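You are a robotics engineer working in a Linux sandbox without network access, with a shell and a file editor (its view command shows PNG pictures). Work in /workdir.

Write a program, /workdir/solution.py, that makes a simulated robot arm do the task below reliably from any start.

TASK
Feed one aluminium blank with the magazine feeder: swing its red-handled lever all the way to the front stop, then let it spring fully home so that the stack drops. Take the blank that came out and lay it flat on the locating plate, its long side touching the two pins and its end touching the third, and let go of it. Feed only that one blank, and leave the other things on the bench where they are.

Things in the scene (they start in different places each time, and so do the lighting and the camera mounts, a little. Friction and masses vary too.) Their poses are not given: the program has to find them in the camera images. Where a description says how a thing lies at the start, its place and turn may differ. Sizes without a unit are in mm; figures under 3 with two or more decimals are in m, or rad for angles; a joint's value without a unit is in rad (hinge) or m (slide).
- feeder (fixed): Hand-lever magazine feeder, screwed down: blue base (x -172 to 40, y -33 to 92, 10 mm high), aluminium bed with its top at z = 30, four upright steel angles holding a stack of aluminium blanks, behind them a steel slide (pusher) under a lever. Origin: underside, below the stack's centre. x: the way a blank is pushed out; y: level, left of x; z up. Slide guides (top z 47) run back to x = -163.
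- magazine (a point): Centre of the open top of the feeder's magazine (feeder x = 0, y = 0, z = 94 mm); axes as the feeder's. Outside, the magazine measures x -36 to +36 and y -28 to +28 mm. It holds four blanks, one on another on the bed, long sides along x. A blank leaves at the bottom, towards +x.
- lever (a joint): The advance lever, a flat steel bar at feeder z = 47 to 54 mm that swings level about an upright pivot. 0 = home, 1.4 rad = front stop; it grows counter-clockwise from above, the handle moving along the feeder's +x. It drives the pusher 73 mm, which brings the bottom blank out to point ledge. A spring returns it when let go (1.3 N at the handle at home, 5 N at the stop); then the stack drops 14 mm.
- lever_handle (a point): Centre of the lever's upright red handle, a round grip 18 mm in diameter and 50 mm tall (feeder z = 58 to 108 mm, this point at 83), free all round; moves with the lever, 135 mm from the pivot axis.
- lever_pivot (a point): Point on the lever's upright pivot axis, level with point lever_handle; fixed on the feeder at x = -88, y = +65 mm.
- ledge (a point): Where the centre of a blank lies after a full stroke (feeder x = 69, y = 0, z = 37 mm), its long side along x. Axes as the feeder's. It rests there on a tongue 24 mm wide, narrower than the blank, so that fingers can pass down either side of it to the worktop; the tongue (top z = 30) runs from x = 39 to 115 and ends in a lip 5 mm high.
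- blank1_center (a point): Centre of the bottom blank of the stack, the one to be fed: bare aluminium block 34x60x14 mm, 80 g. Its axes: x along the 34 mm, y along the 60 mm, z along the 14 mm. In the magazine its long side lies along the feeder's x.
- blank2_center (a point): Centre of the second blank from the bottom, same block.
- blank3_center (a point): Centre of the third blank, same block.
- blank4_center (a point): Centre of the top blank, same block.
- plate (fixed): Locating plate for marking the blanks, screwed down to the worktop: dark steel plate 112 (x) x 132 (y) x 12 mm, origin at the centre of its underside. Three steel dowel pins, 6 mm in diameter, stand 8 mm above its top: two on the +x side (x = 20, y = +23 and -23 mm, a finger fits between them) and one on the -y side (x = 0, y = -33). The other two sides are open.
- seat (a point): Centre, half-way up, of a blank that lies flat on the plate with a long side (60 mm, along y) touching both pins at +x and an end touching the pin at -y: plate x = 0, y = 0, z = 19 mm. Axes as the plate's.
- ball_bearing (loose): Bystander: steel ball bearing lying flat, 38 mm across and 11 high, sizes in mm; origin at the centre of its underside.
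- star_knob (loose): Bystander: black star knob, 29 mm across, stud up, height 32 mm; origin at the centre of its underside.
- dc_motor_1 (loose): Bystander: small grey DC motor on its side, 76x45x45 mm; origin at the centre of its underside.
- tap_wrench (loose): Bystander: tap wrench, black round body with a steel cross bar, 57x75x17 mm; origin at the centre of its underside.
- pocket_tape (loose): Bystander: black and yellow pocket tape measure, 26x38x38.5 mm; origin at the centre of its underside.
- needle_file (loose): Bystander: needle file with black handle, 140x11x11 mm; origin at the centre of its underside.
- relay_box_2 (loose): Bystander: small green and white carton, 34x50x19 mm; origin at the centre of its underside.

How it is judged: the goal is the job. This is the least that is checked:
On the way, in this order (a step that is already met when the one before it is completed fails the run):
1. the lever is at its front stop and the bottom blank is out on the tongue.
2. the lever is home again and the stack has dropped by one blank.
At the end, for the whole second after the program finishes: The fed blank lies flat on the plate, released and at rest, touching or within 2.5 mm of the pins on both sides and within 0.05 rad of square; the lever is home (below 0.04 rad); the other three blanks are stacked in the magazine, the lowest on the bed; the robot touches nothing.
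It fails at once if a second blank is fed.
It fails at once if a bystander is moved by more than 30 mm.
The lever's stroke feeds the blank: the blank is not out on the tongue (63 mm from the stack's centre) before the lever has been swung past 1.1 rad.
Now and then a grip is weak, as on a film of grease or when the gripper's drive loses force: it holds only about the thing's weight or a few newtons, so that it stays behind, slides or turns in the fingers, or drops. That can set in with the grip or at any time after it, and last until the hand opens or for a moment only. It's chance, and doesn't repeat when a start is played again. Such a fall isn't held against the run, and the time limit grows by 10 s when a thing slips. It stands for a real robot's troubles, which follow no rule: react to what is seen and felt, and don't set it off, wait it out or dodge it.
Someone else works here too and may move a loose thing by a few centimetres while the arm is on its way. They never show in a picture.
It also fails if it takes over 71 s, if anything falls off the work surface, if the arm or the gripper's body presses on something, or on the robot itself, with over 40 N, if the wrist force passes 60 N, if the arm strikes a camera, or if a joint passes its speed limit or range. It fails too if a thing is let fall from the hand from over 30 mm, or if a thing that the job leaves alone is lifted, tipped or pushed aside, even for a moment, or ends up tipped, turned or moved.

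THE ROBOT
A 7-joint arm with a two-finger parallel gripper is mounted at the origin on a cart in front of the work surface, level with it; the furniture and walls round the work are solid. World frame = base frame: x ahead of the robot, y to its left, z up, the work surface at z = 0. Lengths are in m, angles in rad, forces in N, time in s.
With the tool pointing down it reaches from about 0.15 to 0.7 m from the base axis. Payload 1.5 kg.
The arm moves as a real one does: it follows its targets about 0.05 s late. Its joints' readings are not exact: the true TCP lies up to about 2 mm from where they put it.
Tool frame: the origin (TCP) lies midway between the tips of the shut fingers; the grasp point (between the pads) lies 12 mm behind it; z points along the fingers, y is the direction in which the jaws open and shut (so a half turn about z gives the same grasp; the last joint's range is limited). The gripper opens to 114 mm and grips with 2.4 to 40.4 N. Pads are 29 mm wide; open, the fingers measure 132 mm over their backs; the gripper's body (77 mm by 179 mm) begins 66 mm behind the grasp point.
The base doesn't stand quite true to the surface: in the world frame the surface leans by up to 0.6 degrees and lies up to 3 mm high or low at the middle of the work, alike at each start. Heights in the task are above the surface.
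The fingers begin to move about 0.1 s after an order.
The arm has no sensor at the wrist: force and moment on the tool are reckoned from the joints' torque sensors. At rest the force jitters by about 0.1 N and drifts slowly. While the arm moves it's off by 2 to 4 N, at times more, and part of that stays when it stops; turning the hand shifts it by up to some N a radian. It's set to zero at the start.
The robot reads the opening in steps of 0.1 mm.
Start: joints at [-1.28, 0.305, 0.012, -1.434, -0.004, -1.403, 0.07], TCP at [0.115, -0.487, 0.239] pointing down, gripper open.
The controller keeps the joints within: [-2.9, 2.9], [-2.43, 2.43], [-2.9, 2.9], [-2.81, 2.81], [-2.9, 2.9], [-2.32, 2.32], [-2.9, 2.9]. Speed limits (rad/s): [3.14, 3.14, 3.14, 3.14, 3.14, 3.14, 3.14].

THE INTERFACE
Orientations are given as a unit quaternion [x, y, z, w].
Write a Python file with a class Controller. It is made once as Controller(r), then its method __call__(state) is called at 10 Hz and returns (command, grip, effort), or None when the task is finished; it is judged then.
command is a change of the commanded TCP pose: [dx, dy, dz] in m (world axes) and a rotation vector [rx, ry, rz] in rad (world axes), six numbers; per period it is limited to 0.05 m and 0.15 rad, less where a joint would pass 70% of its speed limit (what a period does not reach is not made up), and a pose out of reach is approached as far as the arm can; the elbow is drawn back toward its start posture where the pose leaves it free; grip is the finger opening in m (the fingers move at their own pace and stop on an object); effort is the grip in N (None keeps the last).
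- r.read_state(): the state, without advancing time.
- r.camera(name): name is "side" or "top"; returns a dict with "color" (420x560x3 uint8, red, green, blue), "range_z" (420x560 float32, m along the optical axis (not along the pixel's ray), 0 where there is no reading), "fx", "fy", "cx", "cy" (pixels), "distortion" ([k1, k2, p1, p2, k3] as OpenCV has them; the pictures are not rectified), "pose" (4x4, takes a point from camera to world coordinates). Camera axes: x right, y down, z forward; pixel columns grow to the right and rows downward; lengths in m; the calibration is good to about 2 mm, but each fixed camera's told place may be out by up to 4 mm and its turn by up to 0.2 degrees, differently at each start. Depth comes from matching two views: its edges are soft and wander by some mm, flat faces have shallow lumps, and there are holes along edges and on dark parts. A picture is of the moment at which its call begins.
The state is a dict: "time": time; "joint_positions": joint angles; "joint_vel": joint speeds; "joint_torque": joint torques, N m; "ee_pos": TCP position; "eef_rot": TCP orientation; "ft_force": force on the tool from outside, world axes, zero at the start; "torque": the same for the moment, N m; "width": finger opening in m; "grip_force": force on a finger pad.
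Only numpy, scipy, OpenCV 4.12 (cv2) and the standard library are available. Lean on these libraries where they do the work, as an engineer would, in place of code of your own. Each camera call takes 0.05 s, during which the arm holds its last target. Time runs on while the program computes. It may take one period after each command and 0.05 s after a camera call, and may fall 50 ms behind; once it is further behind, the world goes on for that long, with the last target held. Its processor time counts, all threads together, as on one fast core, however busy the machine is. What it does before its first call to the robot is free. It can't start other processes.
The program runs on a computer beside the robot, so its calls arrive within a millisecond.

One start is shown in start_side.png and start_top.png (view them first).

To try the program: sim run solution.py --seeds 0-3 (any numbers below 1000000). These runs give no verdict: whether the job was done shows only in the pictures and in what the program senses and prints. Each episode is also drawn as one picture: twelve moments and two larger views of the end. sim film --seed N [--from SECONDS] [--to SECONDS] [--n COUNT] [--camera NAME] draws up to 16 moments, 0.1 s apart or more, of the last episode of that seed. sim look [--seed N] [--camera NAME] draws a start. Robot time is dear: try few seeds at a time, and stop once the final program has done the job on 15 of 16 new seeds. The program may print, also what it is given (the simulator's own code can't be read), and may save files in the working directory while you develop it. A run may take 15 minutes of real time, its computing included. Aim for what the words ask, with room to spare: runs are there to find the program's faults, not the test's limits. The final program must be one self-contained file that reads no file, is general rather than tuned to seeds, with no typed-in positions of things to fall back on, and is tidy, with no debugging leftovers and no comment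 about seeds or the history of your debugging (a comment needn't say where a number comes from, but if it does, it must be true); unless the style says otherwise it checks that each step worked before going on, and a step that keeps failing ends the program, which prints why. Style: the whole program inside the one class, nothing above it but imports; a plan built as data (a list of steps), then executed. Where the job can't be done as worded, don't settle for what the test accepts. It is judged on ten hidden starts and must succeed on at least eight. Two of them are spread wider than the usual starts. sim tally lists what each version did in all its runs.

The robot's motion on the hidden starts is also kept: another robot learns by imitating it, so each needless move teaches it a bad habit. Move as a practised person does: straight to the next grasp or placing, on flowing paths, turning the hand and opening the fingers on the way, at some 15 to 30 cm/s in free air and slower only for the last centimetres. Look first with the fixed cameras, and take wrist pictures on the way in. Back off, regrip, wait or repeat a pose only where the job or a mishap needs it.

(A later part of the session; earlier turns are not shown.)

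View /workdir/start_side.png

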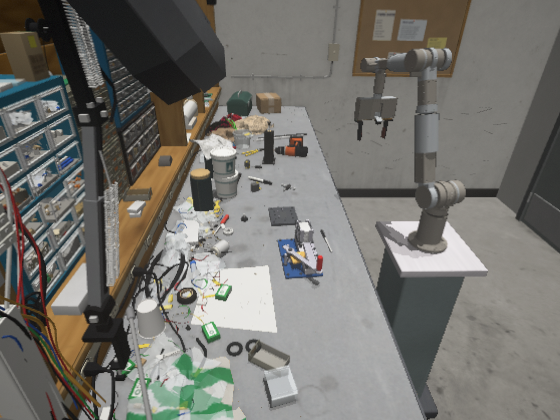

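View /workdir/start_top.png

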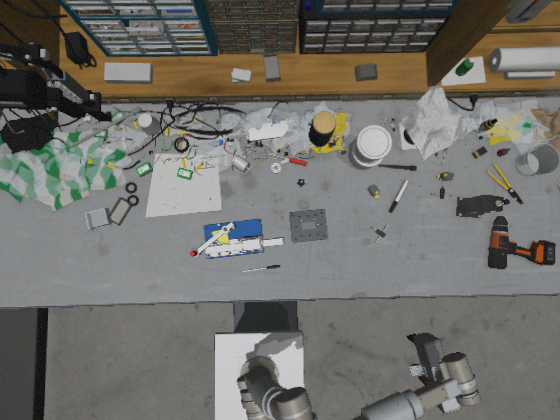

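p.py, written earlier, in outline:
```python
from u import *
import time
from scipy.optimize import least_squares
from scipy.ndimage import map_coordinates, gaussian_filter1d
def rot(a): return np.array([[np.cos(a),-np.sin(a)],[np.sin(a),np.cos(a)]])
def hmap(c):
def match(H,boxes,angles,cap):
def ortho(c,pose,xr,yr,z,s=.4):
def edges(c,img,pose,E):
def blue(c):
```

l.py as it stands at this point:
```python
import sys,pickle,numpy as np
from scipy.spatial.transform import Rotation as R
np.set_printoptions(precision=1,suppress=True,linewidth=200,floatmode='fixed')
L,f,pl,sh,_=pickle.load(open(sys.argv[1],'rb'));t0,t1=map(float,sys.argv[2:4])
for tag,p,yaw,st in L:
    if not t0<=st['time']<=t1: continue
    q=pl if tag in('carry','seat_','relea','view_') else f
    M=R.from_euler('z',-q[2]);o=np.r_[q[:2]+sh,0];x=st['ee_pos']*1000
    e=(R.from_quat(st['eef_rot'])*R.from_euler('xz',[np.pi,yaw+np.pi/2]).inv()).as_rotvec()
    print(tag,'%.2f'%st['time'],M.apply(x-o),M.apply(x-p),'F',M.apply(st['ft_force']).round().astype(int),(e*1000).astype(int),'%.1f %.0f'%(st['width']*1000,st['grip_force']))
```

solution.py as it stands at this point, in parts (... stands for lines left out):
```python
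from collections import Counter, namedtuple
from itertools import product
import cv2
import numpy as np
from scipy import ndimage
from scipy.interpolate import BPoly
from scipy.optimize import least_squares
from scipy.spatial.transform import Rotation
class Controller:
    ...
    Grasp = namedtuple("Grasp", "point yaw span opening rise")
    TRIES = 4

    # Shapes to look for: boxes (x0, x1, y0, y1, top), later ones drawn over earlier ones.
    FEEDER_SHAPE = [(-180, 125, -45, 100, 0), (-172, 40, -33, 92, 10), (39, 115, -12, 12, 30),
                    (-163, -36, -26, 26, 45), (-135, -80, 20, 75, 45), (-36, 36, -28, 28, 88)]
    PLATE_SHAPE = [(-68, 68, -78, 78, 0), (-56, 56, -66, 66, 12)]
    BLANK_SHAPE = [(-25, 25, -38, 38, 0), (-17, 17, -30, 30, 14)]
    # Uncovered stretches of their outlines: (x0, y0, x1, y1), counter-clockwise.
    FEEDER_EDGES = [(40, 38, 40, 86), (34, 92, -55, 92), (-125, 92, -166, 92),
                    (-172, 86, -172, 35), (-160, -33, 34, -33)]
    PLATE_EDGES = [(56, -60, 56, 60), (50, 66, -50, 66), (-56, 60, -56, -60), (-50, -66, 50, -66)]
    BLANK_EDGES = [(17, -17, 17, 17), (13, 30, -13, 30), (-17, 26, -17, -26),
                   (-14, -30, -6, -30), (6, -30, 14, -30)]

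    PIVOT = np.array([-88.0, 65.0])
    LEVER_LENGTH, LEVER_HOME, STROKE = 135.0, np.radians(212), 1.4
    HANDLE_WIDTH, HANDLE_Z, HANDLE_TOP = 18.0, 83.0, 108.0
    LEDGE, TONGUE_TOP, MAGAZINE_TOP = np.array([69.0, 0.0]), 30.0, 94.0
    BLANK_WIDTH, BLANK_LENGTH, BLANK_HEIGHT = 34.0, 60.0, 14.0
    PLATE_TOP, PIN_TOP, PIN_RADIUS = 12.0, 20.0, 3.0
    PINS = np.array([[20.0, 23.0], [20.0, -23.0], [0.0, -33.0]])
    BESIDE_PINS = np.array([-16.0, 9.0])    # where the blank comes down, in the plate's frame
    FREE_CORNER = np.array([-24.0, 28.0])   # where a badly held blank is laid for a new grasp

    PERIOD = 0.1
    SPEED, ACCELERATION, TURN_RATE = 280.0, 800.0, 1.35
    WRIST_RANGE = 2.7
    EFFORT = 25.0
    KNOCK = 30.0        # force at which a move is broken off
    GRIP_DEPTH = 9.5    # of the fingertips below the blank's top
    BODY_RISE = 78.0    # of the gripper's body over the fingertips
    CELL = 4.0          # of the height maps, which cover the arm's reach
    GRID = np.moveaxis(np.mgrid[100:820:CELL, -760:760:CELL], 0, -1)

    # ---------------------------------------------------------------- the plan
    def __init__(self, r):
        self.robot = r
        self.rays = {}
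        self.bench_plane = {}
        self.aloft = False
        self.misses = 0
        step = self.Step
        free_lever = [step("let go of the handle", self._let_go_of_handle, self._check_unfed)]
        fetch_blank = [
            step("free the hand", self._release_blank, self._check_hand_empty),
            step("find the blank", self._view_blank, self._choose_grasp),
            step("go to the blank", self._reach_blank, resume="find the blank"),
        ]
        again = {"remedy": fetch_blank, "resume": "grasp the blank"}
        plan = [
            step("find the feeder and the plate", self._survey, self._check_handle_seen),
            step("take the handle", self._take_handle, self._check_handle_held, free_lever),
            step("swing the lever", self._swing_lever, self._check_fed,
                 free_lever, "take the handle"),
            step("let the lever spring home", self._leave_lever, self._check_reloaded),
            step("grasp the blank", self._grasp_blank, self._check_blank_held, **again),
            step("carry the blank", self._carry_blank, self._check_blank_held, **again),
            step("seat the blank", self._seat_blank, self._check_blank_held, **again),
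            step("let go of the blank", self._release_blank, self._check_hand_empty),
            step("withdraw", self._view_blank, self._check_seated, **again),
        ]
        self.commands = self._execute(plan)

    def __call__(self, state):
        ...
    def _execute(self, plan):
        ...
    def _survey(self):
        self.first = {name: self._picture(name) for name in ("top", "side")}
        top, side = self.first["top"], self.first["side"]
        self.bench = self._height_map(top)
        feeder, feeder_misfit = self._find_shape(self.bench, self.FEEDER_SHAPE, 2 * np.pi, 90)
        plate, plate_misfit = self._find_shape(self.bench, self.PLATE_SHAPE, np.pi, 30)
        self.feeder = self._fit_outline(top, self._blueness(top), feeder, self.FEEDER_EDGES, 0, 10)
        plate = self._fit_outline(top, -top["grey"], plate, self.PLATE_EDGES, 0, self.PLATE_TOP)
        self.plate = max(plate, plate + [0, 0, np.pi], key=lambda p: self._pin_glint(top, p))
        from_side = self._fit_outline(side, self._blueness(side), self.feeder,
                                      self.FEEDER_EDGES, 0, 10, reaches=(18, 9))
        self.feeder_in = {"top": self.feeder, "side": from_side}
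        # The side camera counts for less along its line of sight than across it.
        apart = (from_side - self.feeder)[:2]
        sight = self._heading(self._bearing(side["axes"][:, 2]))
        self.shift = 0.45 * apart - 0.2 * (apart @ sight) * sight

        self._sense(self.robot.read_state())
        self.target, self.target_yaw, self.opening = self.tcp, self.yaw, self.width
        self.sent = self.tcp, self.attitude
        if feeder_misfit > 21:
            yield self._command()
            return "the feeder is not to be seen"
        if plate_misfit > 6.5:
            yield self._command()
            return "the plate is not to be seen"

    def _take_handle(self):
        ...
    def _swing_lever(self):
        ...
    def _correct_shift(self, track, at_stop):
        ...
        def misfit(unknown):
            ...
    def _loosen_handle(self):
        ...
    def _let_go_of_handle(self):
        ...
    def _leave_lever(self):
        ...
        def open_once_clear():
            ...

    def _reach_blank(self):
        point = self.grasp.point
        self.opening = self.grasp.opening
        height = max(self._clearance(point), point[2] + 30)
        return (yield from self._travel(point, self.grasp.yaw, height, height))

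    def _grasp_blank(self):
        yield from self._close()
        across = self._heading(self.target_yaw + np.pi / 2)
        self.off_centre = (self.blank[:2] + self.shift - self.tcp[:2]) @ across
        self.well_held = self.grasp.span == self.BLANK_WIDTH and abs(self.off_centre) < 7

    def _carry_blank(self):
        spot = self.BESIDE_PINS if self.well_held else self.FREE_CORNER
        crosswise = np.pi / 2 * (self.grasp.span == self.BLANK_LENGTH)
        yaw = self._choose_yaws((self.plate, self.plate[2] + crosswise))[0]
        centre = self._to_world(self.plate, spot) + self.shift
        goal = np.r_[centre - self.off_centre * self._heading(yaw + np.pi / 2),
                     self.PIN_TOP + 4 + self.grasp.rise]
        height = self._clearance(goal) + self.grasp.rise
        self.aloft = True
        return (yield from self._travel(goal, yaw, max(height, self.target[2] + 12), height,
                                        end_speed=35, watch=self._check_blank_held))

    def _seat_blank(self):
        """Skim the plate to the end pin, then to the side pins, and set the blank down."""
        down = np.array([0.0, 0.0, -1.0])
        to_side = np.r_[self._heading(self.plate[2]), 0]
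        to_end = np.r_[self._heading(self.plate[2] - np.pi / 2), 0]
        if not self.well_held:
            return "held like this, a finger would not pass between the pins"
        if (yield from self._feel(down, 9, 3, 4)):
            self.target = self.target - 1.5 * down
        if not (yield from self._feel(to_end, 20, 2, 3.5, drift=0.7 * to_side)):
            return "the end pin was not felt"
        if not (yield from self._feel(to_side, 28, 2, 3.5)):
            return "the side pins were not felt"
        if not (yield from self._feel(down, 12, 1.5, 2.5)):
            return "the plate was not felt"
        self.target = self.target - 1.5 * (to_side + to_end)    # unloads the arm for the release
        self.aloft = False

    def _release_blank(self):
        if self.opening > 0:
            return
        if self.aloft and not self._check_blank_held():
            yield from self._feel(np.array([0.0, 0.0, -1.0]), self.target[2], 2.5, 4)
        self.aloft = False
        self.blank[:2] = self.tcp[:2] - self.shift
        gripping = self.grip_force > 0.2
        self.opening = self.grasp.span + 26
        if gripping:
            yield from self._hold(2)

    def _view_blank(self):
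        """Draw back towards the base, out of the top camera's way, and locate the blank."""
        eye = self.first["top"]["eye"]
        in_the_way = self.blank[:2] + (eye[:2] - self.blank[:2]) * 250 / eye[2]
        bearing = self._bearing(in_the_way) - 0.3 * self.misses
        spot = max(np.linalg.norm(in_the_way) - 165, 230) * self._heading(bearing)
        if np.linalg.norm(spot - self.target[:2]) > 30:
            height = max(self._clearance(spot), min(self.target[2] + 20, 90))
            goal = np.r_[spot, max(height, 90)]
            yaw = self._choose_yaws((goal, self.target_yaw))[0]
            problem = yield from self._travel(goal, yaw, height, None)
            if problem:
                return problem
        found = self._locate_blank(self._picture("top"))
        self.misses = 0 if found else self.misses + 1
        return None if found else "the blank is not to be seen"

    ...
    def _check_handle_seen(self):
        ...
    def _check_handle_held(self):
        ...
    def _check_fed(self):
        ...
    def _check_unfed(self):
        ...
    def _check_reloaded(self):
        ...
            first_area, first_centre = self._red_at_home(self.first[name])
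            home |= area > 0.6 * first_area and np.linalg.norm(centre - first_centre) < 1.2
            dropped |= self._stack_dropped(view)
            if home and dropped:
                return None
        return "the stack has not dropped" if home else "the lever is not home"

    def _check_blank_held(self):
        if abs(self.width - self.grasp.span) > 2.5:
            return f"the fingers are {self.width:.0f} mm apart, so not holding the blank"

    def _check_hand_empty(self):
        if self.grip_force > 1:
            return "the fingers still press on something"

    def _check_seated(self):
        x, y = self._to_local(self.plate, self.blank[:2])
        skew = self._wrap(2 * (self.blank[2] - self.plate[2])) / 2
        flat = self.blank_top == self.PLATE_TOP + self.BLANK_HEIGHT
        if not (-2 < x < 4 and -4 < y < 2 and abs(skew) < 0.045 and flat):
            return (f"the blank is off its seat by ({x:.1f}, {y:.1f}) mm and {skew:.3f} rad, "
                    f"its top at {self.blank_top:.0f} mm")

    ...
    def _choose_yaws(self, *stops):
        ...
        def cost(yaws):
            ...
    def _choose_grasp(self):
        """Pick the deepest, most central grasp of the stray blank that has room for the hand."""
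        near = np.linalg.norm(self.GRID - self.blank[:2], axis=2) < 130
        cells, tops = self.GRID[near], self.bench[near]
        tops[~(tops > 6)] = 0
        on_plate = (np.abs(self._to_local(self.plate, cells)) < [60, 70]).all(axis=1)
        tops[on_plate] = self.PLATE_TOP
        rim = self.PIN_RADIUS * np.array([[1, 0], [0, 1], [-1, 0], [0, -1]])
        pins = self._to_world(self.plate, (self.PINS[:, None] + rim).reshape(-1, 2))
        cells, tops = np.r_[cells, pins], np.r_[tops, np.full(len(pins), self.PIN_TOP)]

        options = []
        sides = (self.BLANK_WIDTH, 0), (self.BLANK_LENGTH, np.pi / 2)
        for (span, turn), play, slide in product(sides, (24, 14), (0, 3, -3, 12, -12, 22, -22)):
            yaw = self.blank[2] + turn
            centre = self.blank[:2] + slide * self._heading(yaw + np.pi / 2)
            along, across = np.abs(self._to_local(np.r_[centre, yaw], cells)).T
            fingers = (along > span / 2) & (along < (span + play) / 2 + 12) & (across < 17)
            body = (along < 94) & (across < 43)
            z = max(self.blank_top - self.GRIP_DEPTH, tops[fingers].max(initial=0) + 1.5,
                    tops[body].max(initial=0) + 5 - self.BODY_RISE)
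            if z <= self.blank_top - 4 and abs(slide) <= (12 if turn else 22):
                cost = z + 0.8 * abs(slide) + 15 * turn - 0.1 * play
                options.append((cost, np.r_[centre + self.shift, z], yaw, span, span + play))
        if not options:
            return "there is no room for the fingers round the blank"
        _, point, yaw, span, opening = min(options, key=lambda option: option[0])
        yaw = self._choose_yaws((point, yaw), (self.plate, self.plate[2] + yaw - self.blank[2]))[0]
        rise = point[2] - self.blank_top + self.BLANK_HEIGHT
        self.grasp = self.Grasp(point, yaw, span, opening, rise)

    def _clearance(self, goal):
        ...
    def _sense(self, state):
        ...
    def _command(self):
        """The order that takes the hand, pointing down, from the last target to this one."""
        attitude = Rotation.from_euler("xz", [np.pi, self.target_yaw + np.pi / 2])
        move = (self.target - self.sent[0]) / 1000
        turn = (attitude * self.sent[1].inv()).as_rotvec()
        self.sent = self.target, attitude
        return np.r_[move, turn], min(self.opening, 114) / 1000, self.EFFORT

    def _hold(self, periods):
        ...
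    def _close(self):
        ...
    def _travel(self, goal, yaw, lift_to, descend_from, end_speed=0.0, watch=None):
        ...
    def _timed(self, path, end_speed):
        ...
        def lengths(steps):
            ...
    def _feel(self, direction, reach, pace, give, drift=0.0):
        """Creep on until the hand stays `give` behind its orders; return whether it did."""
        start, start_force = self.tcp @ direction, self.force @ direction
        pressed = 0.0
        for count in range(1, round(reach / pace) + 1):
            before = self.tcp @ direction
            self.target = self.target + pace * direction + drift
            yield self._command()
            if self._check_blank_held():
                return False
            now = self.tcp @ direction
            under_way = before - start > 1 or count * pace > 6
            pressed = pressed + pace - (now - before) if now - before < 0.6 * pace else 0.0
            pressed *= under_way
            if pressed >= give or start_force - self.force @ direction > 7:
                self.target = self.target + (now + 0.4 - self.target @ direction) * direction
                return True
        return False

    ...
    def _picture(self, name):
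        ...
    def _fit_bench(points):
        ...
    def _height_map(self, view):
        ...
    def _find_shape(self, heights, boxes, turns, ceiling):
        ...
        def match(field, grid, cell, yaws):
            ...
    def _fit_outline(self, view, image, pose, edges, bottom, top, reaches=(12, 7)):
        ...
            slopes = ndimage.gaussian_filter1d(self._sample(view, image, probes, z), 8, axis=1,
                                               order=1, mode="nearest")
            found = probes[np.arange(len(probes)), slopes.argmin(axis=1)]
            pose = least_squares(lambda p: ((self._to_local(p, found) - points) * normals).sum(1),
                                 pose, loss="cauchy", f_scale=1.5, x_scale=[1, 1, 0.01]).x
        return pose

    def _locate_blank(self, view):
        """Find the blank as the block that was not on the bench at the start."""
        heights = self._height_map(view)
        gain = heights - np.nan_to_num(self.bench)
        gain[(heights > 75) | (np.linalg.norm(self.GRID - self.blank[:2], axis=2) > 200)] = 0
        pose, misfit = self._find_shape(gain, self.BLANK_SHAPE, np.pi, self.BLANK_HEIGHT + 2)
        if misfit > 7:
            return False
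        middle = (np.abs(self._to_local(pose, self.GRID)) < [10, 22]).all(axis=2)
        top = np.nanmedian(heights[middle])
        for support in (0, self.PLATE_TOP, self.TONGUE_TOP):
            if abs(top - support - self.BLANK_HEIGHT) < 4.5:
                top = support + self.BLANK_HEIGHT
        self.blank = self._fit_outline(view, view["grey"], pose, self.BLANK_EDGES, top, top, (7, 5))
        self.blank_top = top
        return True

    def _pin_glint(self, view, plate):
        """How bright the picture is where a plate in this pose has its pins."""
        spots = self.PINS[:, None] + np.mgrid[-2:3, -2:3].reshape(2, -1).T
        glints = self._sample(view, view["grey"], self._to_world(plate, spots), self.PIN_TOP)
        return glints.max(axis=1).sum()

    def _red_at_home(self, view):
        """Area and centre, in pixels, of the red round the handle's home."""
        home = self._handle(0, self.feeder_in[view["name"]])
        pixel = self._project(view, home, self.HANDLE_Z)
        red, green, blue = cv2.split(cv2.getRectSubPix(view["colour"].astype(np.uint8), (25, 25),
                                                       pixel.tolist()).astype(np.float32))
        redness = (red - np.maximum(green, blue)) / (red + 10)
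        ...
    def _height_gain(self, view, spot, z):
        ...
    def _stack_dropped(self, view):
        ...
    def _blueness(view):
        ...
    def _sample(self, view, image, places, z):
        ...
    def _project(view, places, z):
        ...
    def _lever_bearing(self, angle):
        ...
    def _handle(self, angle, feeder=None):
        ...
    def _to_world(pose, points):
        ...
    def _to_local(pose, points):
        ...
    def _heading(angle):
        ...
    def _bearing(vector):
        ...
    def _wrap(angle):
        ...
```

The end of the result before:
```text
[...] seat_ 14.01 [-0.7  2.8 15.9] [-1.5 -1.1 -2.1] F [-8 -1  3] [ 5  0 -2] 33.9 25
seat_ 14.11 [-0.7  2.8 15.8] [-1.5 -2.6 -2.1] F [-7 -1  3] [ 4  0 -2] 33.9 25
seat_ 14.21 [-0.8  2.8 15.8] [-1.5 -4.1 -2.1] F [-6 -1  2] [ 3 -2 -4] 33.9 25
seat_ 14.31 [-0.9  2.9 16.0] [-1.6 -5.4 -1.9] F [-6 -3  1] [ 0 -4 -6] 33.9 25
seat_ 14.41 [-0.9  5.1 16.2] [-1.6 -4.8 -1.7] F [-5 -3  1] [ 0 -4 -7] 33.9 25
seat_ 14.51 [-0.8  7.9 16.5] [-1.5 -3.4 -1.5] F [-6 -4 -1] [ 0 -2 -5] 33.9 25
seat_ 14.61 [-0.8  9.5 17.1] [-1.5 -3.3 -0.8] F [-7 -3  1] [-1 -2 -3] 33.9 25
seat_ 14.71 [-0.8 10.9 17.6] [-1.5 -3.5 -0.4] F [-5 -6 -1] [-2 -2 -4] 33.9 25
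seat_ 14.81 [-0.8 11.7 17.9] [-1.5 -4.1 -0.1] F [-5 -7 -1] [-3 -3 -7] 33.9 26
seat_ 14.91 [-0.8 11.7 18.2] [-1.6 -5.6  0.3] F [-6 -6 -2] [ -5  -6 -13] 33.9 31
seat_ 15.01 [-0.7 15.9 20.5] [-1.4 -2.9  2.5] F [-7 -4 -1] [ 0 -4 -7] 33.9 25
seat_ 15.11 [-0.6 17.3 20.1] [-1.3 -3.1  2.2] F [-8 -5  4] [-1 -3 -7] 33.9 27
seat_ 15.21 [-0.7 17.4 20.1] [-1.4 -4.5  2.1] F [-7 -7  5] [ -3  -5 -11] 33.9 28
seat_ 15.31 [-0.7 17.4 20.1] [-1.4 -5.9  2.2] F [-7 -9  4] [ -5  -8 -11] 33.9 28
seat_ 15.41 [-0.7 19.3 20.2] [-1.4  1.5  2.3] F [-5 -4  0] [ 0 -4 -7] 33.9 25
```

```bash
cd /workdir; sed -i 's/self.target = self.target - 1.5 \* down/self.target = self.target - 4 * down/' solution.py
cat > t_drop.py <<'E'

Dbg=Controller
class Controller(Dbg):
    n=0
    def hook(s,o):
        if s.tag!='carry' or s.n>=2: return o
        mode={419:'stay',610:'mid',421:'early',492:'edge',645:'pins',567:'early2'}[int(s.plate[0])]
        d=np.linalg.norm(s.tcp[:2]-s.grasp.point[:2]); e=np.linalg.norm(s.tcp[:2]-s.plate[:2])
        if s.n or {'stay':True,'early':d>4,'early2':d>25,'mid':d>100,'edge':e<135,'pins':e<70}[mode]:
            if not s.n: print('INJECT',mode)
            s.n+=1; return o[0],.042,o[2]
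        return o
    def _choose_grasp(s):
        o=super()._choose_grasp(); s.n=2
        print(' found: feeder',s._to_local(s.feeder,s.blank[:2]).round(1),'plate',s._to_local(s.plate,s.blank[:2]).round(1),'yaw %.2f top %.1f'%(s.blank[2],s.blank_top),'grasp',(s.grasp.point-np.r_[s.blank[:2]+s.shift,0]).round(1),np.round(s.grasp[1:],2)); return o
E
cat solution.py tail.py t_drop.py > drop.py; sim run drop.py --seeds 0-5
```

```text
seed 0: ran (19.01 s, 0.21 s of it while the program computed)
  peaks (forces smoothed over 0.04 s; joint_speed as a share of its limit): {'wrist_N': 14.95, 'joint_speed': 0.51}
  printed:
    shift [-2.1  1.2] [-1.3 -1.1] feeder [595.22 113.56   4.6 ] plate [ 4.1954e+02 -1.2287e+02  3.6000e-01]
    INJECT stay
    'carry the blank' failed at 9.4 s: the fingers are 40 mm apart, so not holding the blank.
     found: feeder [70.   2.7] plate [218.   96.5] yaw -0.11 top 44.0 grasp [ 0.   0.  34.5] [-0.11 34.   58.    4.5 ]
    felt tcp [-1.3  0.3] z 16.7 off 0.7 yaw -0.001 q7 -2.16
    seen [0.4 0.2] -0.002 26.0
    data/r_419_122.pkl
seed 1: ran (18.79 s, 0.19 s of it while the program computed)
  peaks (forces smoothed over 0.04 s; joint_speed as a share of its limit): {'wrist_N': 15.19, 'joint_speed': 0.54}
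  printed:
    shift [ 0.3 -2.5] [ 4.2 -6.1] feeder [471.27 118.29   4.89] plate [ 610.88 -242.63    6.17]
    INJECT mid
    'carry the blank' failed at 9.9 s: the fingers are 40 mm apart, so not holding the blank.
     found: feeder [261.4  55.2] plate [-51.3 108.5] yaw -0.02 top 14.0 grasp [0.  0.  4.5] [-2.0e-02  3.4e+01  5.8e+01  4.5e+00]
    felt tcp [-1.1 -2.5] z 16.2 off 0.5 yaw 0.000 q7 -1.76
    seen [ 1.1 -1.2] -0.004 26.0
    data/r_610_242.pkl
seed 2: ran (23.31 s, 0.21 s of it while the program computed)
  peaks (forces smoothed over 0.04 s; joint_speed as a share of its limit): {'wrist_N': 20.69, 'joint_speed': 0.58}
  printed:
    shift [1.2 1.2] [-0.3 -3.3] feeder [462.36  21.85   4.55] plate [ 4.2194e+02 -3.3312e+02  2.2000e-01]
    INJECT early
    'carry the blank' failed at 9.2 s: the fingers are 40 mm apart, so not holding the blank.
     found: feeder [178.4   1.8] plate [ 51.3 171.6] yaw 2.37 top 26.0 grasp [ 0.   0.  16.5] [-0.77 34.   58.    4.5 ]
    'grasp the blank' failed at 12.3 s: the fingers are 14 mm apart, so not holding the blank.
     found: feeder [175.7  -0.2] plate [ 50.5 174.9] yaw 2.33 top 26.0 grasp [ 0.   0.  16.5] [-0.81 34.   58.    4.5 ]
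    'grasp the blank' failed at 15.5 s: the fingers are 14 mm apart, so not holding the blank.
     found: feeder [172.6  -2.7] plate [ 49.3 178.8] yaw 2.32 top 26.0 grasp [ 0.   0.  16.5] [-0.83 34.   58.    4.5 ]
    'grasp the blank' failed at 18.8 s: the fingers are 14 mm apart, so not holding the blank.
     found: feeder [169.9  -5.1] plate [ 48.1 182.1] yaw 2.31 top 26.0 grasp [ 0.   0.  16.5] [-0.83 34.   58.    4.5 ]
    Stopping, as 'grasp the blank' keeps failing: the fingers are 14 mm apart, so not holding the blank.
    data/r_421_333.pkl
seed 3: ran (21.88 s, 0.18 s of it while the program computed)
  peaks (forces smoothed over 0.04 s; joint_speed as a share of its limit): {'wrist_N': 20.83, 'joint_speed': 0.51}
  printed:
    shift [ 0.  -0.8] [2.1 1.9] feeder [522.93  92.07   4.65] plate [ 4.9240e+02 -2.7612e+02  7.0000e-02]
    INJECT edge
    'carry the blank' failed at 10.0 s: the fingers are 40 mm apart, so not holding the blank.
     found: feeder [284.1 -10.5] plate [ 9.2 84.7] yaw 0.38 top 26.0 grasp [ 0.   0.  16.5] [ 0.38 34.   58.    4.5 ]
    felt tcp [-9.5 -9.2] z 29.2 off -0.2 yaw -0.004 q7 -2.11
    'seat the blank' failed at 14.9 s: the end pin was not felt.
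     found: feeder [382.6 -12.2] plate [ -5.4 -12.6] yaw 0.07 top 31.5 grasp [ 0.  0. 22.] [ 0.07 34.   58.    4.5 ]
    felt tcp [-9.5 -6.8] z 20.7 off -0.9 yaw -0.000 q7 -2.11
    'seat the blank' failed at 20.2 s: the end pin was not felt.
    'free the hand' failed at 20.6 s: the fingers still press on something.
    'free the hand' failed at 20.6 s: the fingers still press on something.
    'free the hand' failed at 20.6 s: the fingers still press on something.
    Stopping, as 'free the hand' keeps failing: the fingers still press on something.
    data/r_492_276.pkl
seed 4: ran (19.3 s, 0.2 s of it while the program computed)
  peaks (forces smoothed over 0.04 s; joint_speed as a share of its limit): {'wrist_N': 13.16, 'joint_speed': 0.5}
  printed:
    shift [ 2.6 -0.7] [ 5.1 -2. ] feeder [564.63 116.71   4.54] plate [ 645.7  -190.15    5.99]
    INJECT pins
    'carry the blank' failed at 10.3 s: the fingers are 40 mm apart, so not holding the blank.
     found: feeder [291.5 126.4] plate [-5.5 -3.8] yaw 2.82 top 31.1 grasp [ 0.   0.  21.6] [-0.32 34.   58.    4.5 ]
    felt tcp [-0.3 -1.6] z 17.8 off 1.4 yaw 0.003 q7 -1.47
    seen [ 1.  -0.8] -0.012 26.0
    data/r_645_190.pkl
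seed 5: ran (18.7 s, 0.2 s of it while the program computed)
  peaks (forces smoothed over 0.04 s; joint_speed as a share of its limit): {'wrist_N': 12.38, 'joint_speed': 0.49}
  printed:
    shift [ 0.5 -0.8] [ 2.3 -0.7] feeder [609.21  48.1    4.62] plate [ 567.69 -274.98    5.93]
    INJECT early2
    'carry the blank' failed at 9.6 s: the fingers are 40 mm apart, so not holding the blank.
     found: feeder [180.6   7.9] plate [-18.3 145.1] yaw -0.22 top 14.0 grasp [0.  0.  4.5] [-0.22 34.   58.    4.5 ]
    felt tcp [-0.9 -3.5] z 16.5 off 1.1 yaw 0.000 q7 -1.59
    seen [ 0.9 -1.6] 0.013 26.0
    data/r_567_274.pkl
seed 0 drawn, picture: /workdir/pics/film_29_0.png
seed 1 drawn, picture: /workdir/pics/film_29_1.png
seed 2 drawn, picture: /workdir/pics/film_29_2.png
seed 3 drawn, picture: /workdir/pics/film_29_3.png
seed 4 drawn, picture: /workdir/pics/film_29_4.png
seed 5 drawn, picture: /workdir/pics/film_29_5.png
6 run
```

```bash
cd /workdir; mkdir -p drops; for n in 419_122 610_242 421_333 492_276 645_190 567_274; do cp data/r_$n.pkl drops/; done; cat > w.py <<'E'
import sys
from p import *
rows=[]
for n in sys.argv[1:]:
    L,f,pl,sh,P=pickle.load(open(n,'rb'));q=f*[.001,.001,1]
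    A=[ortho(x[2],q,(20,440),(-110,170),14,1.) for x in P if x[0]=='view_'][:3]
    rows.append(np.hstack(A+[A[0]*0]*(3-len(A))))
cv2.imwrite('a.png',np.vstack(rows))
E
python3 w.py drops/r_{421_333,492_276,645_190}.pkl; python3 l.py drops/r_492_276.pkl 12.3 15.3; echo;  python3 l.py drops/r_492_276.pkl 17.3 21
```

View /workdir/a.png

```text
reach 12.33 [285.6  -7.5  27.2] [1.5 3.0 6.8] F [ 2  0 -1] [  2 -12  -4] 58.0 0
reach 12.43 [284.9 -10.3  18.8] [0.8 0.3 2.3] F [ 1 -2 -2] [ 4 -4 -4] 58.0 0
grasp 12.53 [285.3  -9.4  16.9] [1.1 1.1 0.4] F [ 1 -2 -2] [ 2 -7 -4] 58.0 0
grasp 12.63 [284.5 -10.1  16.9] [0.4 0.4 0.4] F [ 2 -1 -3] [ 3 -5 -3] 51.0 0
grasp 12.73 [284.1 -10.1  16.6] [-0.1  0.4  0.1] F [ 3 -2 -2] [ 3 -4 -3] 40.3 0
grasp 12.83 [283.8 -10.3  16.4] [-0.4  0.2 -0.1] F [ 2 -2  0] [ 3 -4 -4] 33.8 25
carry 12.93 [ 9.4 85.3 16.3] [-0.1  0.6 -3.8] F [-2 -2 -1] [ 3 -4 -4] 33.8 25
carry 13.03 [ 6.2 87.2 19.6] [ -3.4   2.3 -10.5] F [-1 -1 -4] [ 8  6 -3] 33.8 25
carry 13.13 [ 6.7 86.9 31.4] [ -2.4   3.0 -10.6] F [-2 -2 -4] [7 4 0] 33.8 25
carry 13.23 [ 9.3 84.4 44.1] [ 4.1 12.2 -6.8] F [ 0  1 -3] [ 8 -3 26] 33.9 25
carry 13.33 [ 4.4 66.0 52.0] [ 6.2 14.4 -2.9] F [-1  0 -4] [ 4 -6 46] 33.8 25
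carry 13.43 [-4.9 40.9 56.4] [ 4.5 12.1  3.4] F [-1 -1 -1] [ 0 -7 43] 33.8 25
carry 13.53 [-14.1  17.1  52.4] [0.5 3.8 6.6] F [-2 -3 -2] [-3 -8 15] 33.8 25
carry 13.63 [-19.9   3.5  43.2] [-3.9 -5.7  8.1] F [-3 -4 -1] [-10  -3  -3] 33.8 25
carry 13.73 [-13.1   8.3  33.0] [ 2.9 -0.9  4.5] F [-2 -1 -3] [  1 -14  -1] 33.9 25
seat_ 13.83 [-12.5  11.2  27.6] [3.5 2.0 2.1] F [ 0 -2  1] [  3 -11  -2] 33.8 25
seat_ 13.93 [-13.4  10.4  26.4] [2.6 1.2 3.9] F [-2  0  8] [ 1 -9 -2] 33.8 25
seat_ 14.03 [-13.7  10.4  26.3] [ 1.6  3.2 -3.7] F [-2 -1  3] [ 3 -7 -7] 33.8 25
seat_ 14.13 [-14.6   9.3  27.2] [ 0.0  4.1 -2.8] F [-2 -1 -3] [ 4 -4  0] 33.8 25
seat_ 14.23 [-16.3   7.5  28.3] [-2.4  4.2 -1.8] F [-2 -1 -3] [ 5  0 -2] 33.8 25
seat_ 14.33 [-14.4   3.9  29.0] [-1.2  2.7 -1.1] F [ 0 -1 -2] [ 3 -3 -2] 33.8 25
seat_ 14.43 [-13.7   1.3  29.2] [-1.2  2.1 -0.8] F [-1 -3 -2] [ 3 -3 -3] 33.8 25
seat_ 14.53 [-12.9  -1.1  29.2] [-1.1  1.7 -0.8] F [-3  0 -2] [ 3 -4 -4] 33.8 25
seat_ 14.63 [-12.0  -3.3  29.2] [-0.9  1.5 -0.8] F [-4 -1 -4] [ 2 -4 -4] 33.8 25
seat_ 14.73 [-11.1  -5.3  29.2] [-0.7  1.5 -0.8] F [-2 -1 -2] [ 2 -4 -3] 33.8 25
seat_ 14.83 [-10.3  -7.3  29.2] [-0.6  1.5 -0.8] F [-2 -2 -2] [ 2 -5 -3] 33.8 25
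seat_ 14.93 [-9.5 -9.2 29.2] [-0.5  1.6 -0.8] F [-2 -1 -3] [ 2 -5 -3] 33.8 25
relea 15.03 [ -8.8 -11.1  28.2] [ 0.2 -0.4  0.7] F [-3 -3 -3] [ 1 -7 -4] 33.8 25
relea 15.13 [ -9.0 -11.9  26.6] [-0.0 -1.1  1.6] F [-2 -2  1] [ 2 -6 -6] 33.8 25
relea 15.23 [ -8.1 -12.6  26.1] [ 0.9 -1.8  3.5] F [-3 -1  9] [ 0 -8  0] 33.8 25

reach 17.38 [348.1 -66.4  81.4] [ -7.1 -10.9   2.0] F [ 1 -3 -1] [ 1 -6 -6] 58.0 0
reach 17.48 [361.9 -44.5  76.2] [ -6.8 -10.5   3.2] F [ 1 -2 -1] [ 1 -6 -6] 58.0 0
reach 17.58 [375.3 -23.8  68.3] [-3.6 -5.7  4.6] F [2 1 0] [ -2 -13  -6] 58.0 0
reach 17.68 [383.6 -15.0  57.4] [ 1.0 -2.8  5.8] F [ 0 -1 -1] [ -1 -10  -9] 58.0 0
reach 17.78 [384.8 -12.2  44.2] [2.2 0.0 8.0] F [ 2 -1 -2] [ 0 -8 -9] 58.0 0
reach 17.88 [384.1 -10.0  31.3] [1.6 2.2 5.8] F [ 2 -1 -1] [ -1 -12  -6] 58.0 0
reach 17.98 [382.5 -11.7  23.6] [-0.1  0.5  1.6] F [ 2 -1 -2] [ 1 -6 -4] 58.0 0
grasp 18.08 [381.9 -12.5  21.7] [-0.7 -0.3 -0.2] F [ 2 -1 -2] [ 2 -4 -3] 58.0 0
grasp 18.18 [381.7 -12.2  21.7] [-0.8  0.1 -0.3] F [ 3  0 -1] [ 2 -5 -2] 51.0 0
grasp 18.28 [381.7 -12.1  21.5] [-0.9  0.1 -0.4] F [4 1 0] [ 2 -5 -2] 40.3 0
grasp 18.38 [381.7 -12.3  21.4] [-0.9 -0.1 -0.6] F [3 1 0] [ 2 -5 -2] 33.9 25
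carry 18.48 [ -5.3 -11.7  21.4] [-0.1  0.0 -4.0] F [ 1 -3 -1] [ 2 -4 -2] 33.9 25
carry 18.58 [-8.6 -9.7 24.9] [ -3.1   1.8 -10.7] F [-1 -1 -4] [ 7  4 -3] 33.9 25
carry 18.68 [ -8.7 -10.1  35.0] [ 2.0 -9.3 -4.8] F [ 1 -3 -3] [-2 -6 -7] 33.9 25
carry 18.78 [-13.9   3.4  37.2] [ 2.0 -6.3  1.6] F [-2 -2 -2] [ 3 -3 -8] 33.9 25
carry 18.88 [-13.7  12.9  31.8] [2.3 3.0 3.3] F [ 0  0 -4] [ 6 -7  3] 33.9 25
seat_ 18.98 [-14.2   8.5  29.1] [ 1.8 -1.4  3.6] F [-3 -2 -3] [  0 -13  -1] 33.9 25
seat_ 19.08 [-16.1   8.7  26.0] [-0.1 -1.2  3.5] F [-1 -1 -2] [ 1 -8 -5] 33.9 25
seat_ 19.18 [-15.7   9.7  22.2] [ 0.3 -0.2  2.7] F [-1 -3 -2] [ 1 -7 -3] 33.9 25
seat_ 19.28 [-15.7   9.9  20.8] [-0.4  2.0  1.3] F [-3 -2  7] [ 2 -5 -1] 33.9 25
seat_ 19.38 [-15.2   9.2  20.7] [-0.6  3.3  1.2] F [-2 -1  7] [ 3 -4  0] 33.9 25
seat_ 19.48 [-14.5   6.9  20.7] [-0.6  3.0  1.2] F [-2 -1  4] [ 3 -5  0] 33.9 25
seat_ 19.58 [-13.8   5.1  20.7] [-0.6  3.2  1.2] F [-1 -1  6] [ 3 -4  0] 33.9 25
seat_ 19.68 [-13.1   3.1  20.7] [-0.6  3.2  1.2] F [-1  1  6] [ 3 -5  0] 33.9 25
seat_ 19.78 [-12.4   1.2  20.7] [-0.6  3.3  1.2] F [-1 -1  5] [ 3 -5  0] 33.9 25
seat_ 19.88 [-11.7  -0.8  20.7] [-0.6  3.3  1.2] F [-1  1  7] [ 3 -5  0] 33.9 25
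seat_ 19.98 [-11.0  -2.8  20.7] [-0.6  3.3  1.2] F [-1  2  7] [ 3 -5  0] 33.9 25
seat_ 20.08 [-10.2  -4.8  20.7] [-0.5  3.3  1.2] F [-2  1  5] [ 3 -4  0] 33.9 25
seat_ 20.18 [-9.5 -6.8 20.7] [-0.5  3.3  1.2] F [-2 -1  7] [ 3 -4  0] 33.9 25
relea 20.28 [-9.2 -7.9 20.6] [-0.2  2.3  3.6] F [-4  1 11] [ 3 -4  0] 33.9 25
relea 20.38 [-9.1 -8.0 20.4] [-0.1  2.1  5.9] F [-6  3 19] [ 3 -4  0] 33.9 25
relea 20.48 [-9.0 -8.0 20.5] [0.0 2.1 0.5] F [-5  2 11] [ 3 -4  0] 33.9 25
relea 20.58 [-10.5  -9.1  20.2] [-1.5  1.0  0.1] F [-4  1 10] [ 2  0 -4] 40.8 7
```

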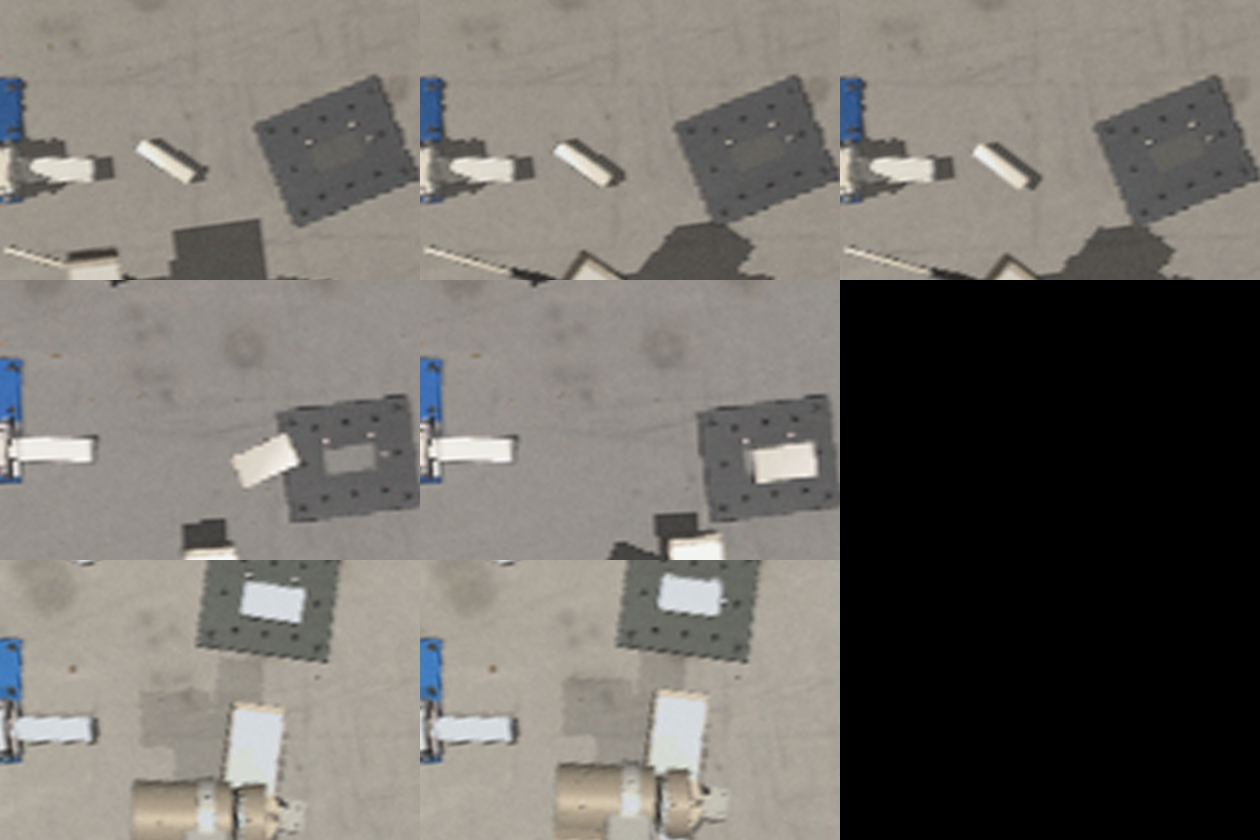

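```bash
cd /workdir; python3 - <<'E'
s=open('solution.py').read()
def R(a,b):
    global s
    assert s.count(a)==1,a
    s=s.replace(a,b)
def F(name,nxt,b):
    global s
    i=s.index('    def '+name+'(');j=s.index('    def '+nxt+'(');s=s[:i]+b+'\n'+s[j:]
R('''    BLANK_SHAPE = [(-25, 25, -38, 38, 0), (-17, 17, -30, 30, 14)]
''','')
R('''    PLATE_EDGES = [(56, -60, 56, 60), (50, 66, -50, 66), (-56, 60, -56, -60), (-50, -66, 50, -66)]
    BLANK_EDGES = [(17, -17, 17, 17), (13, 30, -13, 30), (-17, 26, -17, -26),
                   (-14, -30, -6, -30), (6, -30, 14, -30)]
''','''    PLATE_EDGES = [(56, -60, 56, 60), (50, 66, -50, 66), (-56, 60, -56, -60), (-50, -66, 50, -66)]
    # The blank's, by its size (x, y, z) as it rests: flat, on edge or on end.
    FLAT = (34, 60, 14)
    BLANK_EDGES = {
        FLAT: [(17, -17, 17, 17), (13, 30, -13, 30), (-17, 26, -17, -26),
               (-14, -30, -6, -30), (6, -30, 14, -30)],
        (14, 60, 34): [(7, -26, 7, 26), (4, 30, -4, 30), (-7, 26, -7, -26), (-4, -30, 4, -30)],
        (14, 34, 60): [(7, -13, 7, 13), (4, 17, -4, 17), (-7, 13, -7, -13), (-4, -17, 4, -17)],
    }
''')
R('''    BLANK_WIDTH, BLANK_LENGTH, BLANK_HEIGHT = 34.0, 60.0, 14.0''','''    BLANK_WIDTH, BLANK_LENGTH, BLANK_HEIGHT = FLAT''')
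R('''    KNOCK = 30.0 ''','''    TOPPLE = 0.65       # lean at which a standing blank falls flat when let go
    KNOCK = 30.0 ''')
R('''        self.aloft = False
        self.misses = 0
''','''        self.blank_size, self.blank_level = self.FLAT, True
        self.lean = self.target_lean = 0.0
        self.aloft = False
        self.misses = 0
''')
F('_grasp_blank','_view_blank','''    def _grasp_blank(self):
        yield from self._close()
        if self._holding() and self.grip_force < 0.4 * self.EFFORT:
            yield from self._regrip(self.target[2])
        across = self._heading(self.target_yaw + np.pi / 2)
        self.off_centre = (self.blank[:2] + self.shift - self.tcp[:2]) @ across
        self.well_held = (self.blank_size == self.FLAT and self.grasp.span == self.BLANK_WIDTH
                          and abs(self.off_centre) < 7)

    def _carry_blank(self):
        spot = self.BESIDE_PINS if self.well_held else self.FREE_CORNER
        yaw = self.plate[2]
        if self.blank_size != self.FLAT:
            self.target_lean = self.TOPPLE
        elif self.grasp.span == self.BLANK_LENGTH:
            yaw += np.pi / 2
        yaw = self._choose_yaws((self.plate, yaw))[0]
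        centre = self._to_world(self.plate, spot) + self.shift
        goal = np.r_[centre - self.off_centre * self._heading(yaw + np.pi / 2),
                     self.PIN_TOP + 4 + self.grasp.rise]
        height = self._clearance(goal) + self.grasp.rise + (0 if self.blank_level else 10)
        self.aloft = True
        return (yield from self._travel(goal, yaw, max(height, self.target[2] + 12), height,
                                        end_speed=35, watch=self._check_blank_held))

    def _seat_blank(self):
        """Skim the plate to the end pin, then to the side pins, and set the blank down."""
        to_side = np.r_[self._heading(self.plate[2]), 0]
        to_end = np.r_[self._heading(self.plate[2] - np.pi / 2), 0]
        if not self.well_held:
            return "the blank must first be laid flat and grasped about its middle"
        touched_early = yield from self._feel(self.DOWN, 9, 3, 4)
        if touched_early or not self.blank_level:
            # It hangs low or askew in the fingers: let it settle on the plate.
            if not (touched_early or (yield from self._feel(self.DOWN, 14, 2, 3))):
                return "the plate was not felt"
            yield from self._regrip(self.PLATE_TOP + self.BLANK_HEIGHT - self.GRIP_DEPTH)
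            self.target = self.target - 4 * self.DOWN
            yield self._command()
        if not (yield from self._feel(to_end, 20, 2, 3.5, drift=0.7 * to_side)):
            return "the end pin was not felt"
        if not (yield from self._feel(to_side, 28, 2, 3.5)):
            return "the side pins were not felt"
        if not (yield from self._feel(self.DOWN, 12, 1.5, 2.5)):
            return "the plate was not felt"
        self.target = self.target - 1.5 * (to_side + to_end)    # unloads the arm for the release
        self.aloft = False

    def _release_blank(self):
        """Open the hand, after lowering a blank that is still in the air."""
        if self.aloft and self._holding():
            yield from self._feel(self.DOWN, self.target[2], 2.5, 4)
        if self.opening == 0:
            self.blank[:2] = self.tcp[:2] - self.shift
        self.aloft = False
        self.opening = self.grasp.span + 26
        if self._holding():
            yield from self._hold(4 if self.lean else 2)
        self.target_lean = 0.0
''')
R('''    PERIOD = 0.1
''','''    PERIOD = 0.1
    DOWN = np.array([0.0, 0.0, -1.0])
''')
R('''    def _check_blank_held(self):
        if abs(self.width - self.grasp.span) > 2.5:
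''','''    def _holding(self):
        return abs(self.width - self.grasp.span) < 2.5

    def _check_blank_held(self):
        if not self._holding():
''')
R('''        if self.grip_force > 1:
            return "the fingers still press on something"''','''        if self._holding():
            return "the fingers have not opened"''')
R('''            if self._check_blank_held():
                return False''','''            if not self._holding():
                return False''')
R('''        flat = self.blank_top == self.PLATE_TOP + self.BLANK_HEIGHT
''','''        flat = self.blank_size == self.FLAT and self.blank_level
''')
R('''        sides = (self.BLANK_WIDTH, 0), (self.BLANK_LENGTH, np.pi / 2)
''','''        breadth, length, height = self.blank_size
        sides = [(length, np.pi / 2)] + [(breadth, 0)] * (self.blank_size == self.FLAT)
''')
R("rise = point[2] - self.blank_top + self.BLANK_HEIGHT","rise = point[2] - self.blank_top + height")
R('''        """The order that takes the hand, pointing down, from the last target to this one."""
        attitude = Rotation.from_euler("xz", [np.pi, self.target_yaw + np.pi / 2])
''','''        """The order from the last target to this one; a lean is towards the plate's +y."""
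        self.lean = np.clip(self.target_lean, self.lean - 0.06, self.lean + 0.06)
        attitude = (Rotation.from_rotvec(-self.lean * np.r_[self._heading(self.plate[2]), 0])
                    * Rotation.from_euler("xz", [np.pi, self.target_yaw + np.pi / 2]))
''')
F('_locate_blank','_pin_glint','''    def _locate_blank(self, view):
        """Find the blank as the block that was not on the bench at the start."""
        heights = self._height_map(view)
        gain = heights - np.nan_to_num(self.bench)
        gain[(heights > 80) | (np.linalg.norm(self.GRID - self.blank[:2], axis=2) > 200)] = 0
        matches = []
        for size in self.BLANK_EDGES:
            x, y = np.array(size[:2]) / 2 + size[2] / 20    # a tall block blurs wider
            shape = [(-25, 25, -38, 38, 0), (-x, x, -y, y, self.BLANK_HEIGHT)]
            matches.append((*self._find_shape(gain, shape, np.pi, self.BLANK_HEIGHT), size))
        pose, misfit, size = min(matches, key=lambda match: match[1] / np.prod(match[2][:2]) ** 0.25)
        middle = (np.abs(self._to_local(pose, self.GRID)) < np.array(size[:2]) / 3).all(axis=2)
        thickness = np.median(np.nan_to_num(gain[middle]))
        if misfit > 6.5 or thickness < 0.6 * size[2]:
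            return False
        support = np.median(np.nan_to_num(self.bench[middle]))
        for known in (0, self.PLATE_TOP, self.TONGUE_TOP):
            if abs(support - known) < 5:
                support = known
        self.blank_size, self.blank_level = size, thickness < size[2] + 3
        self.blank_top = support + (size[2] if self.blank_level else thickness)
        self.blank = self._fit_outline(view, view["grey"], pose, self.BLANK_EDGES[size],
                                       self.blank_top, self.blank_top, reaches=(7, 5))
        return True
''')
open('solution.py','w').write(s)
E
cat > off.py <<'E'
import pickle,sys,numpy as np,time
src=open('solution.py').read().replace("        if misfit > 6.5 or thickness","        print('   ',[round(m[1],1) for m in matches],'thick %.1f'%thickness,pose.round(2),end=' ')\n        if misfit > 6.5 or thickness")
exec(src)
for n in sys.argv[1:]:
    L,f,pl,sh,P=pickle.load(open(n,'rb'));q=[]
    class R:
        def camera(s,n): return q.pop(0)
        def read_state(s): return L[0][3]
    c=Controller(R());c._sense(L[0][3]);q+=[P[0][2],P[1][2]];list(c._survey());print(n)
    for x in P:
        if x[0]=='view_':
            c.tcp=x[3];c.blank=np.r_[x[3][:2]*(1+165/np.linalg.norm(x[3][:2])),0];q.append(x[2]);ok=c._locate_blank(c._picture('top'))
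            print(ok,c.blank.round(2),c.blank_size,c.blank_level,round(c.blank_top,1))
E
python3 off.py drops/*.pkl
```

```text
drops/r_419_122.pkl
    [np.float32(5.6), np.float32(4.9), np.float32(4.4)] thick 16.9 [ 5.92e+02  4.00e+01 -4.00e-02] True [ 5.9011e+02  4.3780e+01 -1.1000e-01] (34, 60, 14) True 44.0
    [np.float32(4.8), np.float32(5.4), np.float32(4.5)] thick 13.8 [ 420.   -120.      0.59] True [ 4.1979e+02 -1.2249e+02  3.6000e-01] (34, 60, 14) True 26.0
drops/r_421_333.pkl
    [np.float32(6.0), np.float32(3.7), np.float32(5.0)] thick 25.7 [ 440.   -160.      2.36] True [ 441.21 -160.83    2.4 ] (14, 60, 34) True 34
    [np.float32(7.0), np.float32(3.4), np.float32(4.7)] thick 24.6 [ 436.   -156.      2.32] True [ 438.78 -158.24    2.37] (14, 60, 34) True 34
    [np.float32(6.6), np.float32(4.6), np.float32(4.8)] thick 17.9 [284.   -60.     0.47] False [ 441.83 -139.91    0.  ] (14, 60, 34) True 34
    [np.float32(6.5), np.float32(3.8), np.float32(5.0)] thick 25.9 [ 432.   -152.      2.32] True [ 435.11 -152.13    2.32] (14, 60, 34) True 34
drops/r_492_276.pkl
    [np.float32(4.4), np.float32(5.4), np.float32(4.6)] thick 22.3 [ 492.   -188.      0.59] True [ 4.9553e+02 -1.9119e+02  3.8000e-01] (34, 60, 14) False 22.3
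    [np.float32(4.2), np.float32(4.7), np.float32(4.1)] thick 20.6 [ 4.88e+02 -2.92e+02  1.60e-01] True [ 4.8794e+02 -2.8891e+02  7.0000e-02] (34, 60, 14) False 32.6
drops/r_567_274.pkl
    [np.float32(4.2), np.float32(5.2), np.float32(5.1)] thick 16.2 [ 6.04e+02 -1.32e+02 -8.00e-02] True [ 6.0089e+02 -1.3256e+02 -2.2000e-01] (34, 60, 14) True 14
    [np.float32(4.0), np.float32(5.0), np.float32(4.1)] thick 15.1 [ 568.   -272.      2.91] True [ 568.03 -276.78    2.8 ] (34, 60, 14) True 26.0
drops/r_610_242.pkl
    [np.float32(4.3), np.float32(5.3), np.float32(4.6)] thick 14.6 [ 5.72e+02 -1.28e+02  4.00e-02] True [ 5.7230e+02 -1.2899e+02 -2.0000e-02] (34, 60, 14) True 14
    [np.float32(4.5), np.float32(5.1), np.float32(4.7)] thick 11.5 [ 612. -244.    0.] True [ 6.1184e+02 -2.4396e+02 -1.2000e-01] (34, 60, 14) True 26.0
drops/r_645_190.pkl
    [np.float32(3.9), np.float32(5.6), np.float32(5.3)] thick 20.9 [ 636.   -192.      2.91] True [ 639.08 -191.98    2.82] (34, 60, 14) False 32.9
    [np.float32(4.1), np.float32(5.2), np.float32(4.7)] thick 13.9 [ 648.   -188.      2.71] True [ 646.41 -191.23    2.83] (34, 60, 14) True 26.0
```

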